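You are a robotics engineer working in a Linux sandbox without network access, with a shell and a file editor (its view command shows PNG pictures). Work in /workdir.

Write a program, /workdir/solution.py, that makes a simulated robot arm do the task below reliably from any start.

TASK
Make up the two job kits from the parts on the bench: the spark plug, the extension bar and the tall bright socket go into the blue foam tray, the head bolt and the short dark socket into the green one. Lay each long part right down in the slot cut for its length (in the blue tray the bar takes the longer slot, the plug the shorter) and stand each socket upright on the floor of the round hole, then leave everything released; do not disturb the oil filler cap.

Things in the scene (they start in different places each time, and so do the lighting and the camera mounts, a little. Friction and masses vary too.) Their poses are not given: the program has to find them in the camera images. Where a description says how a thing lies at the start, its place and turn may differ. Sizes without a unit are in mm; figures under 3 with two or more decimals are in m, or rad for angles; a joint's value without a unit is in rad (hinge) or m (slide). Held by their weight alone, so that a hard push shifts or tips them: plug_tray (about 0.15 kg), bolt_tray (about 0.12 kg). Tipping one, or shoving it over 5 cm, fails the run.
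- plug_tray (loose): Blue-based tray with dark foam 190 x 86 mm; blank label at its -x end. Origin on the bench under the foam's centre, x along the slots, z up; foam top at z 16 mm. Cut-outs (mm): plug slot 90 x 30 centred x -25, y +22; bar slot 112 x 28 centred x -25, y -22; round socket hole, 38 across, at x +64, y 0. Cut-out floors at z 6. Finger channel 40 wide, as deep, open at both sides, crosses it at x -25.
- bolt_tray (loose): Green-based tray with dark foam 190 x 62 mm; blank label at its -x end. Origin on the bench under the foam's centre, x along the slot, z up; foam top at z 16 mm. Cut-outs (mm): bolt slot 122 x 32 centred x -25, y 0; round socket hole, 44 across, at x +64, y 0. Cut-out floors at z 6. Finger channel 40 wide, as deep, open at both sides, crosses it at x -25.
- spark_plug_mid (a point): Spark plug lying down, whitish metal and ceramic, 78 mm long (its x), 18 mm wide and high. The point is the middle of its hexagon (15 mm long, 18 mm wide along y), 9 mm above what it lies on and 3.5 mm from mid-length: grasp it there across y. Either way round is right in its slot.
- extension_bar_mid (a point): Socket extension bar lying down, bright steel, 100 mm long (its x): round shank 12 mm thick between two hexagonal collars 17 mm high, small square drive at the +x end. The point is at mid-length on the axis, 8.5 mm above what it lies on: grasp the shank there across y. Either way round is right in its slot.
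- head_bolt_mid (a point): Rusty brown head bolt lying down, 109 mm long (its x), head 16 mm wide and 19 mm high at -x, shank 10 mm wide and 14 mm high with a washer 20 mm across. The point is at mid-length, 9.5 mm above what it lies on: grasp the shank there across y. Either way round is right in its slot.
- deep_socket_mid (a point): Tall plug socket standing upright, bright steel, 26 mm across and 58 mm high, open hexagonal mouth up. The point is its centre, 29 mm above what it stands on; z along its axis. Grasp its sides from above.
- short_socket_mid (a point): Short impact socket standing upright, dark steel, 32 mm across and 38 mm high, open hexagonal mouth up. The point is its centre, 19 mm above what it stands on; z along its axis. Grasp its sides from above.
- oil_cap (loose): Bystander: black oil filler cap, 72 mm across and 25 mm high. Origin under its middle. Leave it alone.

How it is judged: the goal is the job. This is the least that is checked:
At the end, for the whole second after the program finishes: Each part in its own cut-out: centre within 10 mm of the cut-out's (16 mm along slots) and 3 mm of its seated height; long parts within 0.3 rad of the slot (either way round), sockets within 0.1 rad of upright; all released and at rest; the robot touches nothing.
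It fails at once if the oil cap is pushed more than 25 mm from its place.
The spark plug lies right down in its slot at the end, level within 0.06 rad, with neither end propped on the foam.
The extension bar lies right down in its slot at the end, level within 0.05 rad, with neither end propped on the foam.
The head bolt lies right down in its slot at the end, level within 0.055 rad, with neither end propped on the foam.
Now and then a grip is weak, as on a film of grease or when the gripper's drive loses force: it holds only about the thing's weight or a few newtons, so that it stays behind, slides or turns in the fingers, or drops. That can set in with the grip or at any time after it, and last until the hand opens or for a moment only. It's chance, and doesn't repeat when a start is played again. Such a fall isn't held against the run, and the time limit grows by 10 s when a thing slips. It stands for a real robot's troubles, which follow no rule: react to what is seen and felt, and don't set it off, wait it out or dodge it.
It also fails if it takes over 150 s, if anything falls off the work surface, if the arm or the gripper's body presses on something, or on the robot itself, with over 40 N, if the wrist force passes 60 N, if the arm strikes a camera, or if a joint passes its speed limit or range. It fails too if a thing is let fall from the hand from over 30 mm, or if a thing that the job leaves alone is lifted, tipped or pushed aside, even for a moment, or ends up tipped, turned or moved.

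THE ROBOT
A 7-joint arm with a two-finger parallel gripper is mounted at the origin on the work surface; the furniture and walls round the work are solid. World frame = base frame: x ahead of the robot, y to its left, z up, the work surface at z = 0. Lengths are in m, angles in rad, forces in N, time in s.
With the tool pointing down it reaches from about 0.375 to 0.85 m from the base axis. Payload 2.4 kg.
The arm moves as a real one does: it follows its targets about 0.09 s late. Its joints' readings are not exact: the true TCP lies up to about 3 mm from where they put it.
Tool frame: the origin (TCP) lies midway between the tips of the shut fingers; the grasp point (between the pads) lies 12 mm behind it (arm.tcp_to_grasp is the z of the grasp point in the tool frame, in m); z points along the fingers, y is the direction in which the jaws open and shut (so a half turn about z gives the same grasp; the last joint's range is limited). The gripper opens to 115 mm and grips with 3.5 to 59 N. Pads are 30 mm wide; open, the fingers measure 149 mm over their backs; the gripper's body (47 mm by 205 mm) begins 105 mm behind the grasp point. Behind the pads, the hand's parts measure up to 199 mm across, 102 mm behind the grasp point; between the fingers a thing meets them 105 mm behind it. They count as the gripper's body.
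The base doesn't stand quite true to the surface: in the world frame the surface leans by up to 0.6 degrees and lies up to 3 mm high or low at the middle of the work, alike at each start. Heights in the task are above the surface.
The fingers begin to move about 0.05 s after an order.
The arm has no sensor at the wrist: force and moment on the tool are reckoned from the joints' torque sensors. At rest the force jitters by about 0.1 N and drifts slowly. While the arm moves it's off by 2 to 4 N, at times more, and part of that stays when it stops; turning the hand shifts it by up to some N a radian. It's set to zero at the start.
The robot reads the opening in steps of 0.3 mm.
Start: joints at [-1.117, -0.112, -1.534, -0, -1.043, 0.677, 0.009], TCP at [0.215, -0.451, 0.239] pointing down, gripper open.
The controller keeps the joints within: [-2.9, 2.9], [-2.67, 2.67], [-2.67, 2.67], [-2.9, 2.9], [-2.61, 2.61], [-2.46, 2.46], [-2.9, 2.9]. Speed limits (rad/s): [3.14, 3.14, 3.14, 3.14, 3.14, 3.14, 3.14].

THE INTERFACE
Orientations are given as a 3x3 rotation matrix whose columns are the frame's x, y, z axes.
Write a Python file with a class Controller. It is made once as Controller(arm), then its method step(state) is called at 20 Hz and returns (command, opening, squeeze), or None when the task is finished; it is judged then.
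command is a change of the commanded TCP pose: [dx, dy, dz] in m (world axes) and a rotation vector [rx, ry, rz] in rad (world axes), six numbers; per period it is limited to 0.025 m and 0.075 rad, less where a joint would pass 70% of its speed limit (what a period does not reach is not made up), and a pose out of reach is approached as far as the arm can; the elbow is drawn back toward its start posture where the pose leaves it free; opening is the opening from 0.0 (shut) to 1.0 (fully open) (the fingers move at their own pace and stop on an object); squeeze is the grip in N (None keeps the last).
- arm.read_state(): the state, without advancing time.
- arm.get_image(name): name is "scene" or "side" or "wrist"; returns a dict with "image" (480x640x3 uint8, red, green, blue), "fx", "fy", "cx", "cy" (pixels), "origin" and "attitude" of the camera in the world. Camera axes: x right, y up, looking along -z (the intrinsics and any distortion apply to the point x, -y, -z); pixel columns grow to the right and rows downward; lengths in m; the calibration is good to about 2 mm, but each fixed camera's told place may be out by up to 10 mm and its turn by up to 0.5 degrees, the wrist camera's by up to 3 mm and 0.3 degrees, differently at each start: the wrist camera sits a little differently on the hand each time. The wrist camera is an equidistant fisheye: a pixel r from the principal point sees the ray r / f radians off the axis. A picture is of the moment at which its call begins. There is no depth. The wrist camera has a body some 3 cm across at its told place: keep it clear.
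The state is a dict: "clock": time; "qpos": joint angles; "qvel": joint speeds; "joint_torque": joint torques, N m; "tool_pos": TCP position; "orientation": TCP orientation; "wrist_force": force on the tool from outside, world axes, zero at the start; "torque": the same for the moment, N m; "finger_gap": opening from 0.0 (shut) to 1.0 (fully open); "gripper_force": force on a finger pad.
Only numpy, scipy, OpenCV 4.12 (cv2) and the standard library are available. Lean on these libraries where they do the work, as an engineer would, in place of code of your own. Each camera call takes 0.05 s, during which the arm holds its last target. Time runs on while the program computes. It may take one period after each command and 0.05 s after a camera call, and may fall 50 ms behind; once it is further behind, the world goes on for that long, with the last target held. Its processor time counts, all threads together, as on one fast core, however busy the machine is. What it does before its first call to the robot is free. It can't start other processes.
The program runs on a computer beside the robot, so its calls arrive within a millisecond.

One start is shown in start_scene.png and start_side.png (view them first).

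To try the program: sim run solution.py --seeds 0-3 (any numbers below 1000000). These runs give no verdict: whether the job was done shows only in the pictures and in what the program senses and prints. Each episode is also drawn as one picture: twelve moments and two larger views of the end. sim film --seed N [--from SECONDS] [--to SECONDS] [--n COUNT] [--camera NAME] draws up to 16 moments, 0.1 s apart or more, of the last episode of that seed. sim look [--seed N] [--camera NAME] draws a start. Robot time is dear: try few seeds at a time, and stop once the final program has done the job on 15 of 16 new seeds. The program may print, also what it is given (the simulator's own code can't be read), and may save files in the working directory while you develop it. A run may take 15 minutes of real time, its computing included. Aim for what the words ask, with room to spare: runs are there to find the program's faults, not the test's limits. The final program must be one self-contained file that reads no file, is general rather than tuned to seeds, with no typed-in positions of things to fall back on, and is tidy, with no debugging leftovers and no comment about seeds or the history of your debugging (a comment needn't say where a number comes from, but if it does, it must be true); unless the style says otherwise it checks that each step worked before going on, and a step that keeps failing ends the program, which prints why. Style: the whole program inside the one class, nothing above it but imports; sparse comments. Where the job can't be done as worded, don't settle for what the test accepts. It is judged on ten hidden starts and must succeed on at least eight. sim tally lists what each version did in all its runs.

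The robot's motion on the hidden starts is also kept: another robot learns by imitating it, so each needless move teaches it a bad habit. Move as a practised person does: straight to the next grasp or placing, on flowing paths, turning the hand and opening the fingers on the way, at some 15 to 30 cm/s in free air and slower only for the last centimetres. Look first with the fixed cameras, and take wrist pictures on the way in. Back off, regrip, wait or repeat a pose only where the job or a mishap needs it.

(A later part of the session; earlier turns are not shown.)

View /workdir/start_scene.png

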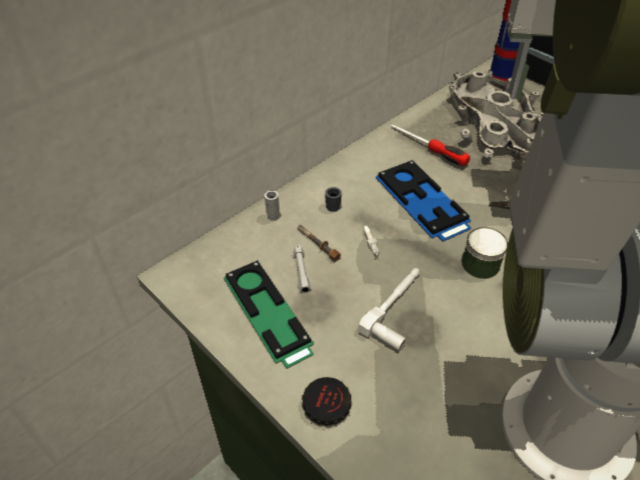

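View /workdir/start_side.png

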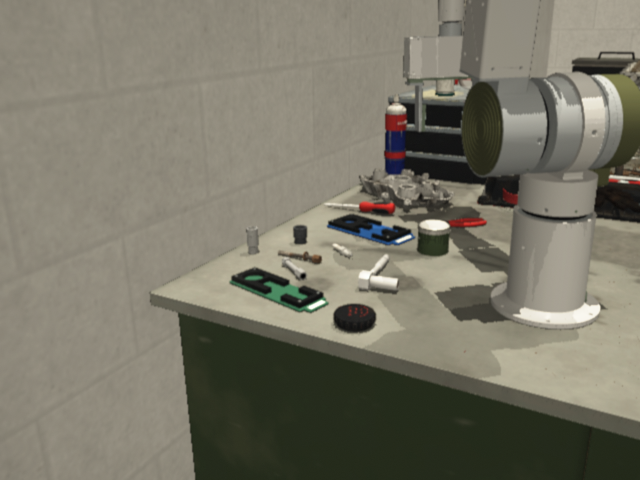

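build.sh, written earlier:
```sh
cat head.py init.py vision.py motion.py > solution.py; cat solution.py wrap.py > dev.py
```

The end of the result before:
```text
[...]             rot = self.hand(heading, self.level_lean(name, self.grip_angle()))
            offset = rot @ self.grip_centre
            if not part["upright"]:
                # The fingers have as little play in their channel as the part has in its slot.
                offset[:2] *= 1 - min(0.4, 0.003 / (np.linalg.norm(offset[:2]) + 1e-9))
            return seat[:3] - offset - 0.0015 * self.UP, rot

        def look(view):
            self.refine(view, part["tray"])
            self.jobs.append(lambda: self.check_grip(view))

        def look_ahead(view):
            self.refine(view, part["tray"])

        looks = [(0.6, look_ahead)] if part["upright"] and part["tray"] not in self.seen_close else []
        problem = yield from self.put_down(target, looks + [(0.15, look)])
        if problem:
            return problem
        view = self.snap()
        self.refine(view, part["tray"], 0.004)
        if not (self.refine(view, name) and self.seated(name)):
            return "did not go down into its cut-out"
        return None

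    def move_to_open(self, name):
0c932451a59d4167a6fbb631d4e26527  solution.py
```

```bash
cd /workdir && sed -i -e :a -e '/^\n*$/{$d;N;ba' -e '}' vision.py && echo >> vision.py && sed -i '1{/^$/d}' motion.py && sh build.sh && sed -n 426,433p solution.py && sim run solution.py --seeds 100-107
```

```text
        """The pads' true place is known, so where they appear gives the error in the camera's place."""
        shift, score, _ = self.fit(view, "pads", np.zeros(5), (0.005, 0.005, 0.005, 0, 0))
        if score > 0.3:
            self.camera_shift = self.camera_shift - shift[:3] @ view["rot"]

    def refine(self, view, name, reach=0.008, least=0.18):
        """Updates a known pose from a wrist picture. Returns whether the thing was seen there."""
        pose = self.poses[name]
seed 100: ran (26.97 s, 0.33 s of it while the program computed)
  peaks (forces smoothed over 0.04 s; joint_speed as a share of its limit): {'wrist_N': 7.1, 'joint_speed': 0.4}
  printed:
    Both kits are made up.
seed 101: ran (27.07 s, 0.37 s of it while the program computed)
  peaks (forces smoothed over 0.04 s; joint_speed as a share of its limit): {'wrist_N': 6.82, 'joint_speed': 0.26}
  printed:
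    The grip on the short socket gave way before the lift.
    Both kits are made up.
seed 102: ran (27.91 s, 0.41 s of it while the program computed)
  peaks (forces smoothed over 0.04 s; joint_speed as a share of its limit): {'wrist_N': 7.22, 'joint_speed': 0.36}
  printed:
    The grip on the short socket gave way before the lift.
    Both kits are made up.
seed 103: ran (27.51 s, 0.36 s of it while the program computed)
  peaks (forces smoothed over 0.04 s; joint_speed as a share of its limit): {'wrist_N': 10.11, 'joint_speed': 0.37}
  printed:
    Both kits are made up.
seed 104: ran (27.51 s, 0.36 s of it while the program computed)
  peaks (forces smoothed over 0.04 s; joint_speed as a share of its limit): {'wrist_N': 8.57, 'joint_speed': 0.27}
  printed:
    Both kits are made up.
seed 105: ran (28.42 s, 0.37 s of it while the program computed)
  peaks (forces smoothed over 0.04 s; joint_speed as a share of its limit): {'wrist_N': 8.91, 'joint_speed': 0.29}
  printed:
    Both kits are made up.
seed 106: ran (28.24 s, 0.44 s of it while the program computed)
  peaks (forces smoothed over 0.04 s; joint_speed as a share of its limit): {'wrist_N': 10.81, 'joint_speed': 0.33}
  printed:
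    The grip on the head bolt gave way before the lift.
    Both kits are made up.
seed 107: ran (27.32 s, 0.38 s of it while the program computed)
  peaks (forces smoothed over 0.04 s; joint_speed as a share of its limit): {'wrist_N': 7.37, 'joint_speed': 0.31}
  printed:
    The grip on the head bolt gave way before the lift.
    Both kits are made up.
seed 100 drawn, picture: /workdir/pics/film_42_100.png
seed 101 drawn, picture: /workdir/pics/film_42_101.png
seed 102 drawn, picture: /workdir/pics/film_42_102.png
seed 103 drawn, picture: /workdir/pics/film_42_103.png
seed 104 drawn, picture: /workdir/pics/film_42_104.png
seed 105 drawn, picture: /workdir/pics/film_42_105.png
seed 106 drawn, picture: /workdir/pics/film_42_106.png
seed 107 drawn, picture: /workdir/pics/film_42_107.png
8 run
```

```bash
cd /workdir && cat > ends.py <<'E'
import sys,glob,cv2,numpy as np
I=[]
for s in sys.argv[1:]:
    im=cv2.imread(sorted(glob.glob(f'pics/film_*_{s}.png'))[-1])
    w=im[675:1000,:600]; sd=cv2.resize(im[815:1015,720:1089],(600,325),interpolation=cv2.INTER_CUBIC)
    t=np.hstack([w,sd]); cv2.putText(t,s,(5,60),0,1,(0,255,255),2); I.append(t)
cv2.imwrite('m.png',np.vstack([np.hstack(I[i:i+2]) for i in range(0,len(I),2)]))
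E
python3 ends.py 100 101 102 103 104 105 106 107
```

View /workdir/m.png

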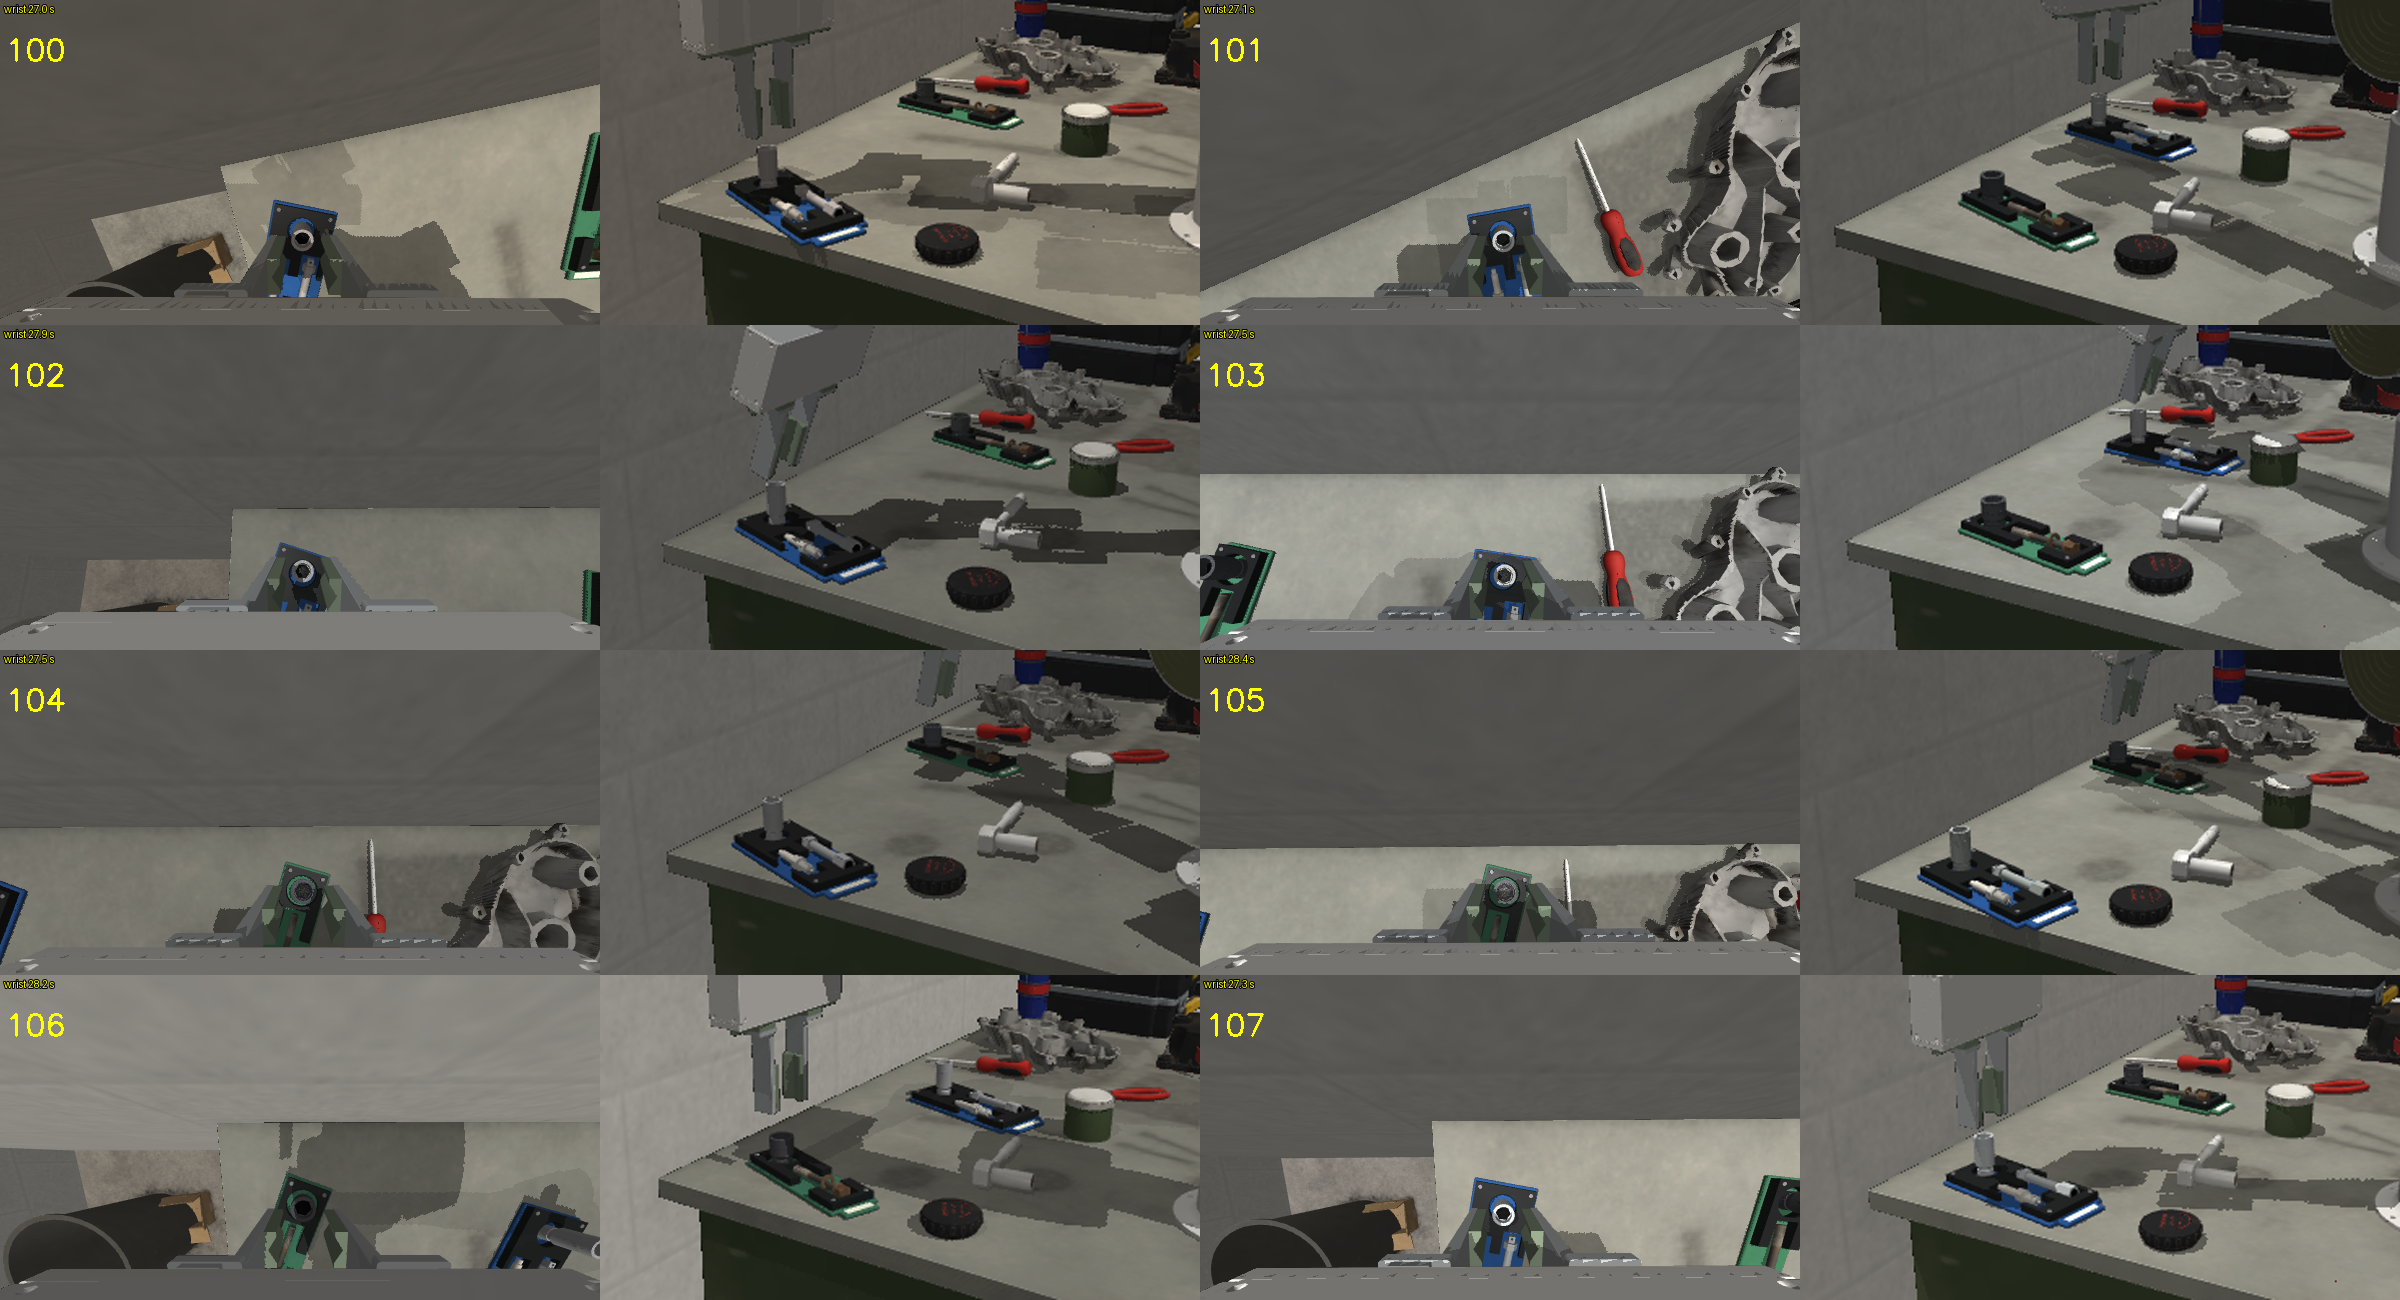

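```bash
cd /workdir && sim film --seed 100 --from 20 --to 26.9 --n 6 --camera wrist; sim run solution.py --seeds 108-115
```

```text
picture: /workdir/pics/part_2_100.png
seed 108: ran (28.02 s, 0.42 s of it while the program computed)
  peaks (forces smoothed over 0.04 s; joint_speed as a share of its limit): {'wrist_N': 8.61, 'joint_speed': 0.35}
  printed:
    Both kits are made up.
seed 109: ran (27.79 s, 0.44 s of it while the program computed)
  peaks (forces smoothed over 0.04 s; joint_speed as a share of its limit): {'wrist_N': 6.92, 'joint_speed': 0.39}
  printed:
    The grip on the spark plug gave way before the lift.
    Both kits are made up.
seed 110: ran (28.08 s, 0.43 s of it while the program computed)
  peaks (forces smoothed over 0.04 s; joint_speed as a share of its limit): {'wrist_N': 7.83, 'joint_speed': 0.42}
  printed:
    Both kits are made up.
seed 111: ran (27.74 s, 0.44 s of it while the program computed)
  peaks (forces smoothed over 0.04 s; joint_speed as a share of its limit): {'wrist_N': 10.2, 'joint_speed': 0.42}
  printed:
    The grip on the extension bar gave way before the lift.
    Both kits are made up.
seed 112: ran (27.9 s, 0.4 s of it while the program computed)
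  peaks (forces smoothed over 0.04 s; joint_speed as a share of its limit): {'wrist_N': 15.84, 'joint_speed': 0.32}
  printed:
    The grip on the extension bar gave way before the lift.
    Both kits are made up.
seed 113: ran (26.09 s, 0.34 s of it while the program computed)
  peaks (forces smoothed over 0.04 s; joint_speed as a share of its limit): {'wrist_N': 7.1, 'joint_speed': 0.25}
  printed:
    Both kits are made up.
seed 114: ran (27.51 s, 0.36 s of it while the program computed)
  peaks (forces smoothed over 0.04 s; joint_speed as a share of its limit): {'wrist_N': 11.88, 'joint_speed': 0.38}
  printed:
    Both kits are made up.
seed 115: ran (29.8 s, 0.4 s of it while the program computed)
  peaks (forces smoothed over 0.04 s; joint_speed as a share of its limit): {'wrist_N': 7.25, 'joint_speed': 0.38}
  printed:
    The grip on the short socket gave way before the lift.
    Both kits are made up.
seed 108 drawn, picture: /workdir/pics/film_50_108.png
seed 109 drawn, picture: /workdir/pics/film_50_109.png
seed 110 drawn, picture: /workdir/pics/film_50_110.png
seed 111 drawn, picture: /workdir/pics/film_50_111.png
seed 112 drawn, picture: /workdir/pics/film_50_112.png
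seed 113 drawn, picture: /workdir/pics/film_50_113.png
seed 114 drawn, picture: /workdir/pics/film_50_114.png
seed 115 drawn, picture: /workdir/pics/film_50_115.png
8 run
```

```bash
cd /workdir && python3 ends.py 108 109 110 111 112 113 114 115; sim tally | tail -8; sim film --seed 100 --from 3 --to 16 --n 16 --camera wrist
```

View /workdir/m.png

View /workdir/pics/part_2_100.png

```text
version 6, dev.py: 10 runs, on seeds 3-12; peak wrist force 10 N, highest fall 0 mm, largest shift of a thing to be left alone 0 mm
version 7, dev.py: 2 runs, on seeds 13-14; peak wrist force 13 N, highest fall 33 mm, largest shift of a thing to be left alone 0 mm
version 8, dev.py: 4 runs, on seeds 15-18; peak wrist force 44 N, highest fall 43 mm, largest shift of a thing to be left alone 0 mm
version 9, dev.py: 2 runs, on seeds 15,32; peak wrist force 8 N, highest fall 0 mm, largest shift of a thing to be left alone 0 mm
version 10, dev.py: 2 runs, on seeds 32,38; peak wrist force 7 N, highest fall 0 mm, largest shift of a thing to be left alone 0 mm
version 11, dev.py: 3 runs, on seeds 16-18; peak wrist force 19 N, highest fall 24 mm, largest shift of a thing to be left alone 0 mm
version 12, dev.py: 3 runs, on seeds 18-20; peak wrist force 44 N, highest fall 43 mm, largest shift of a thing to be left alone 0 mm
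version 13, solution.py as it stands: 16 runs, on seeds 100-115; peak wrist force 16 N, highest fall 0 mm, largest shift of a thing to be left alone 0 mm
picture: /workdir/pics/part_3_100.png
```

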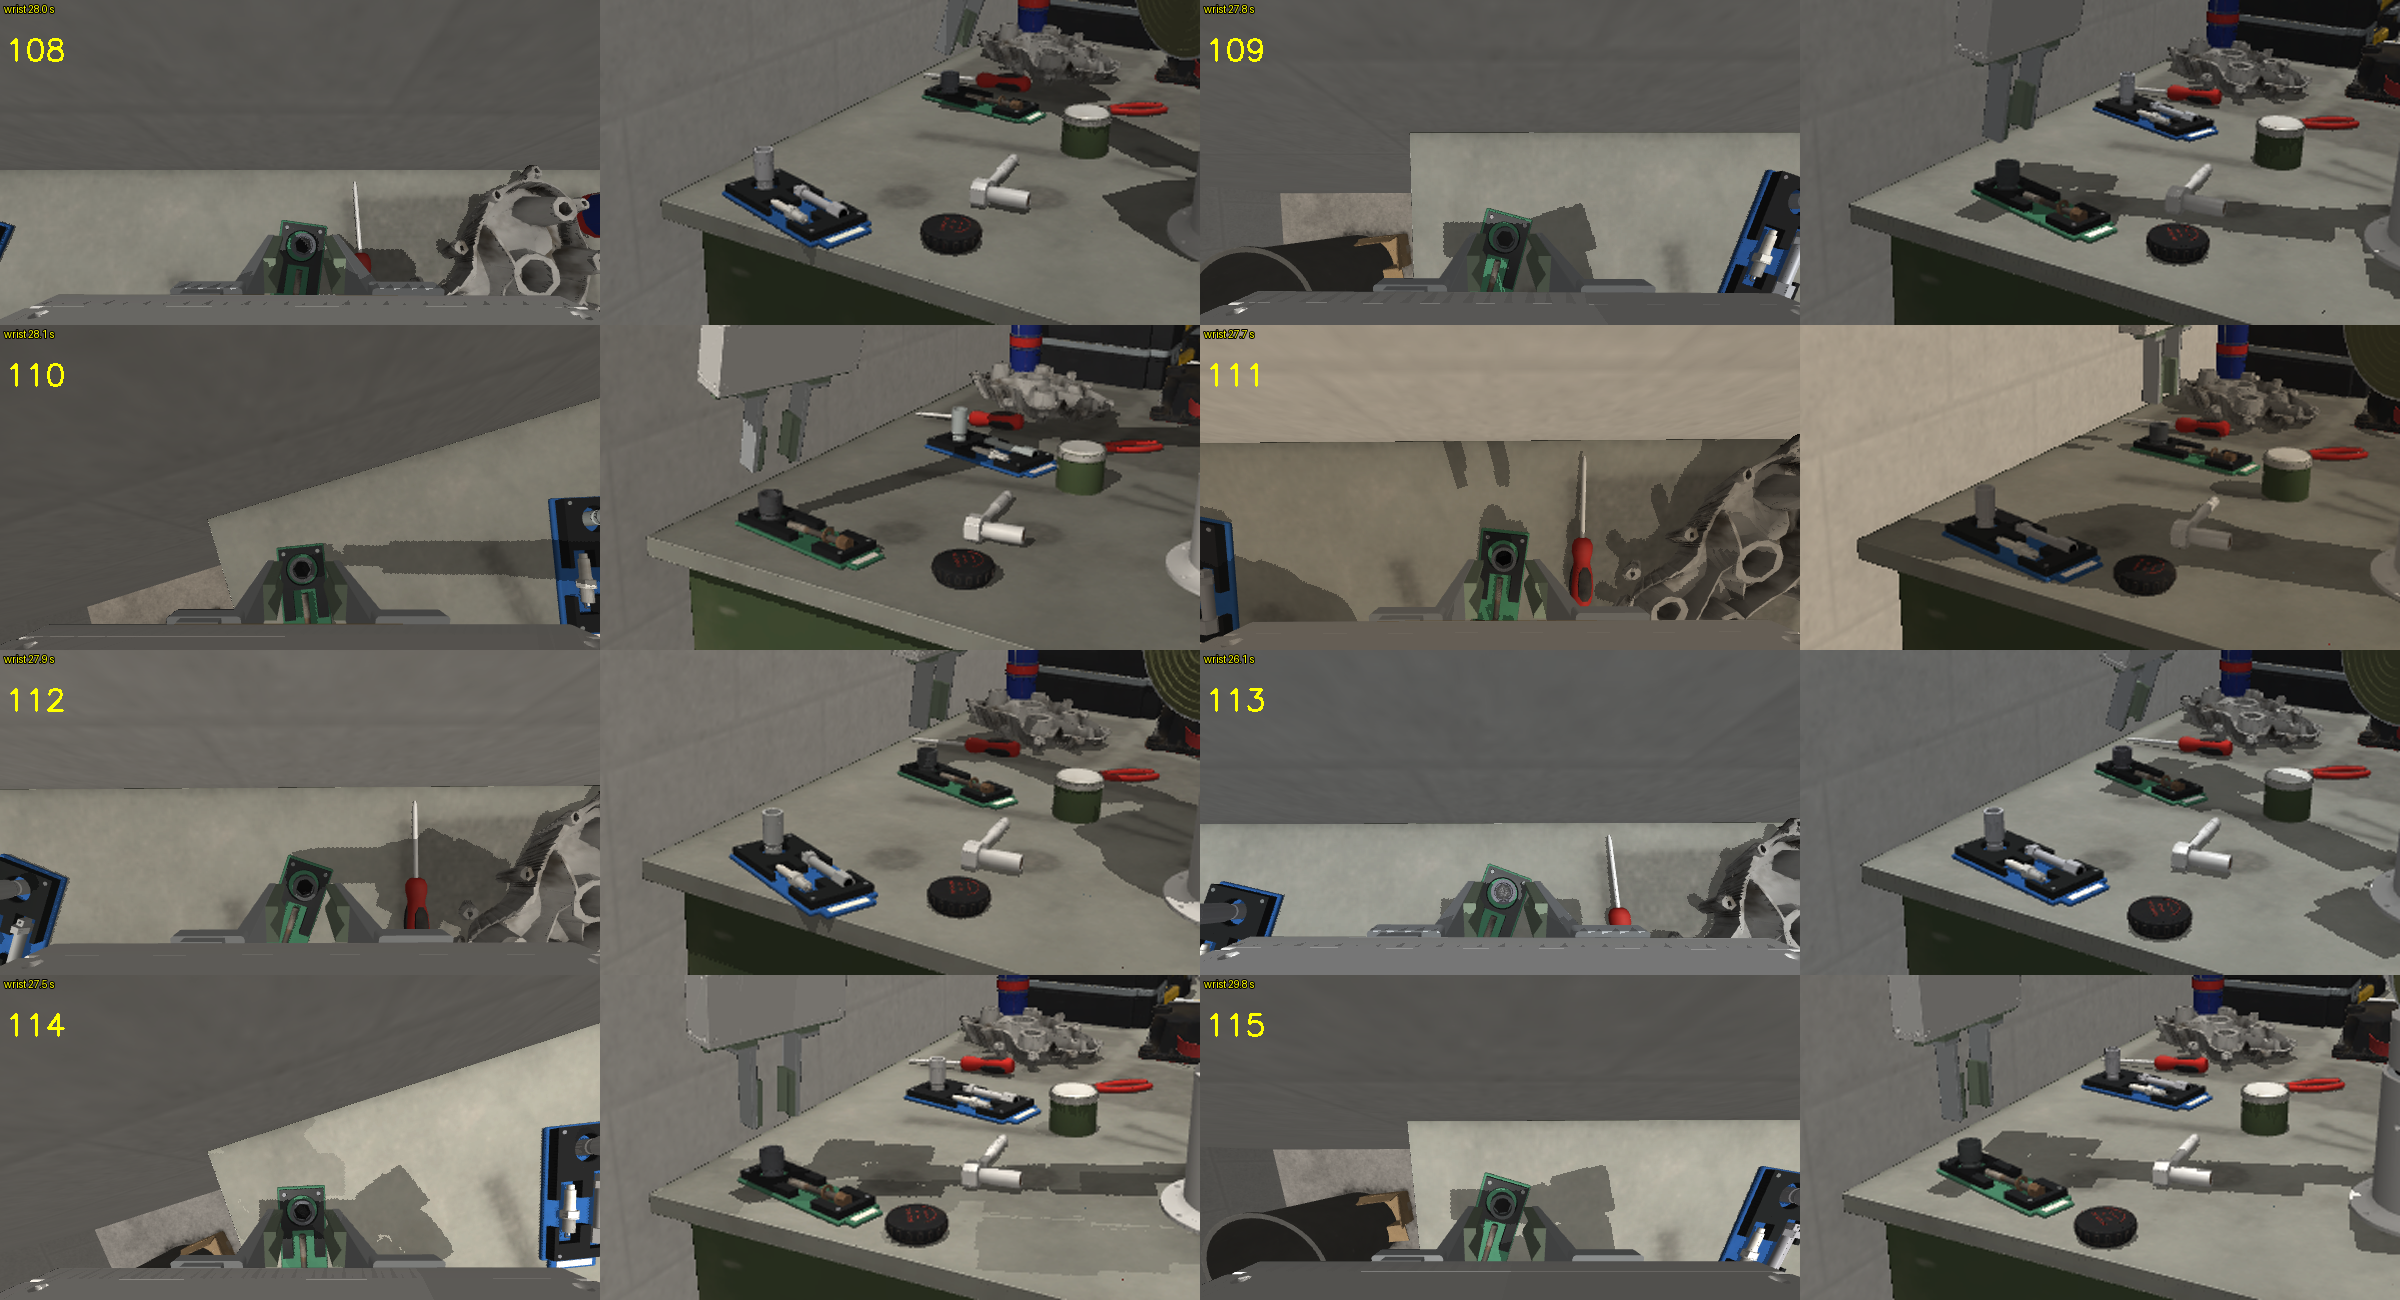

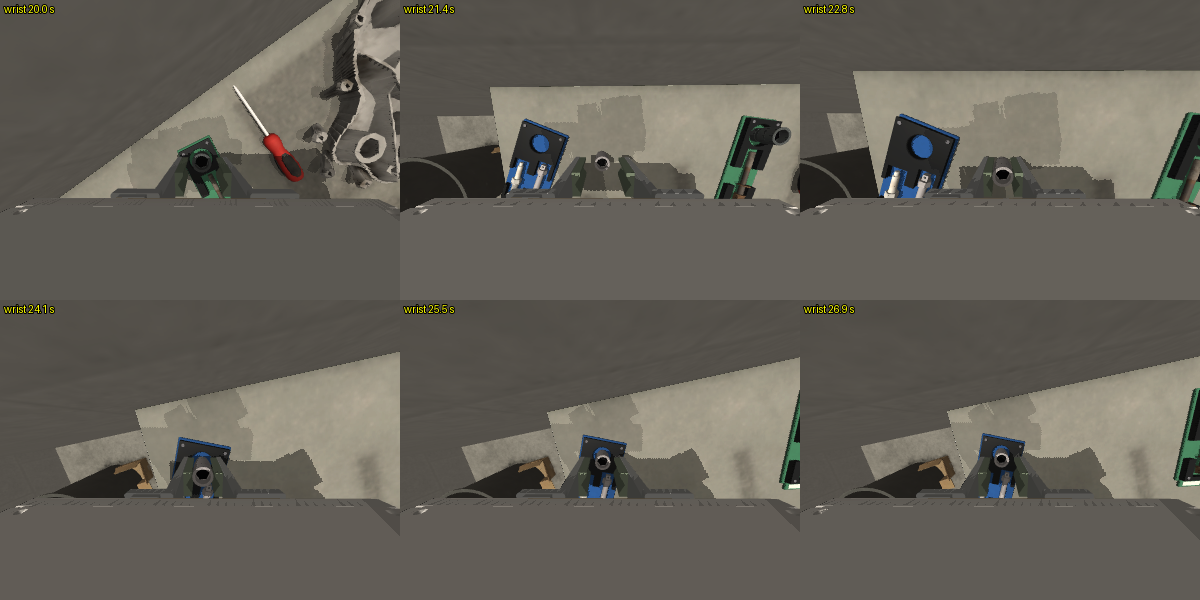

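View /workdir/pics/part_3_100.png

```bash
cd /workdir && head -9 solution.py; grep -nE "open\(|pickle|seed|debug" solution.py; grep -nE "^[^ ]" solution.py; wc -l solution.py
```

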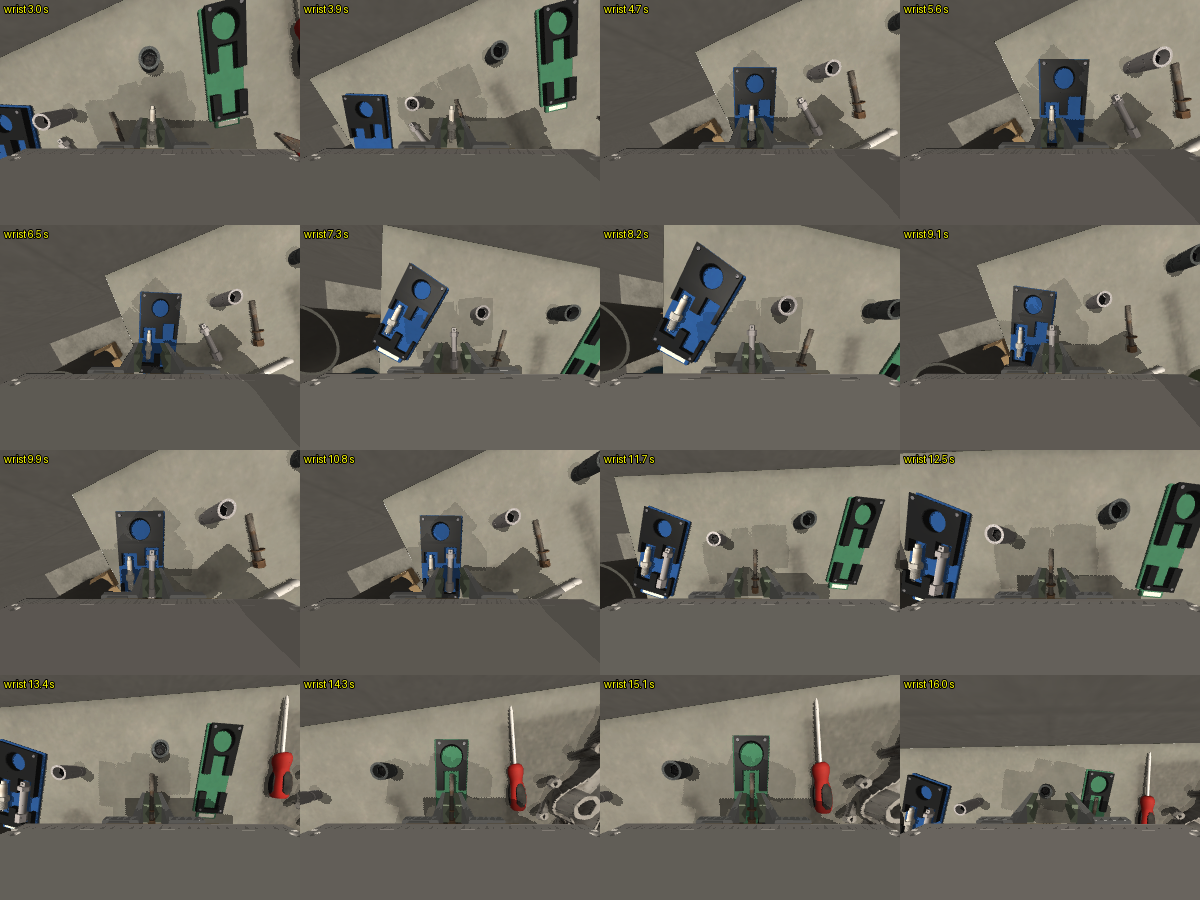

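```text
import itertools

import cv2
import numpy as np
from scipy.spatial.transform import Rotation


class Controller:
    """Kits five parts into two foam trays.
1028:    def move_to_open(self, name):
1:import itertools
3:import cv2
4:import numpy as np
5:from scipy.spatial.transform import Rotation
8:class Controller:
1119 solution.py
```

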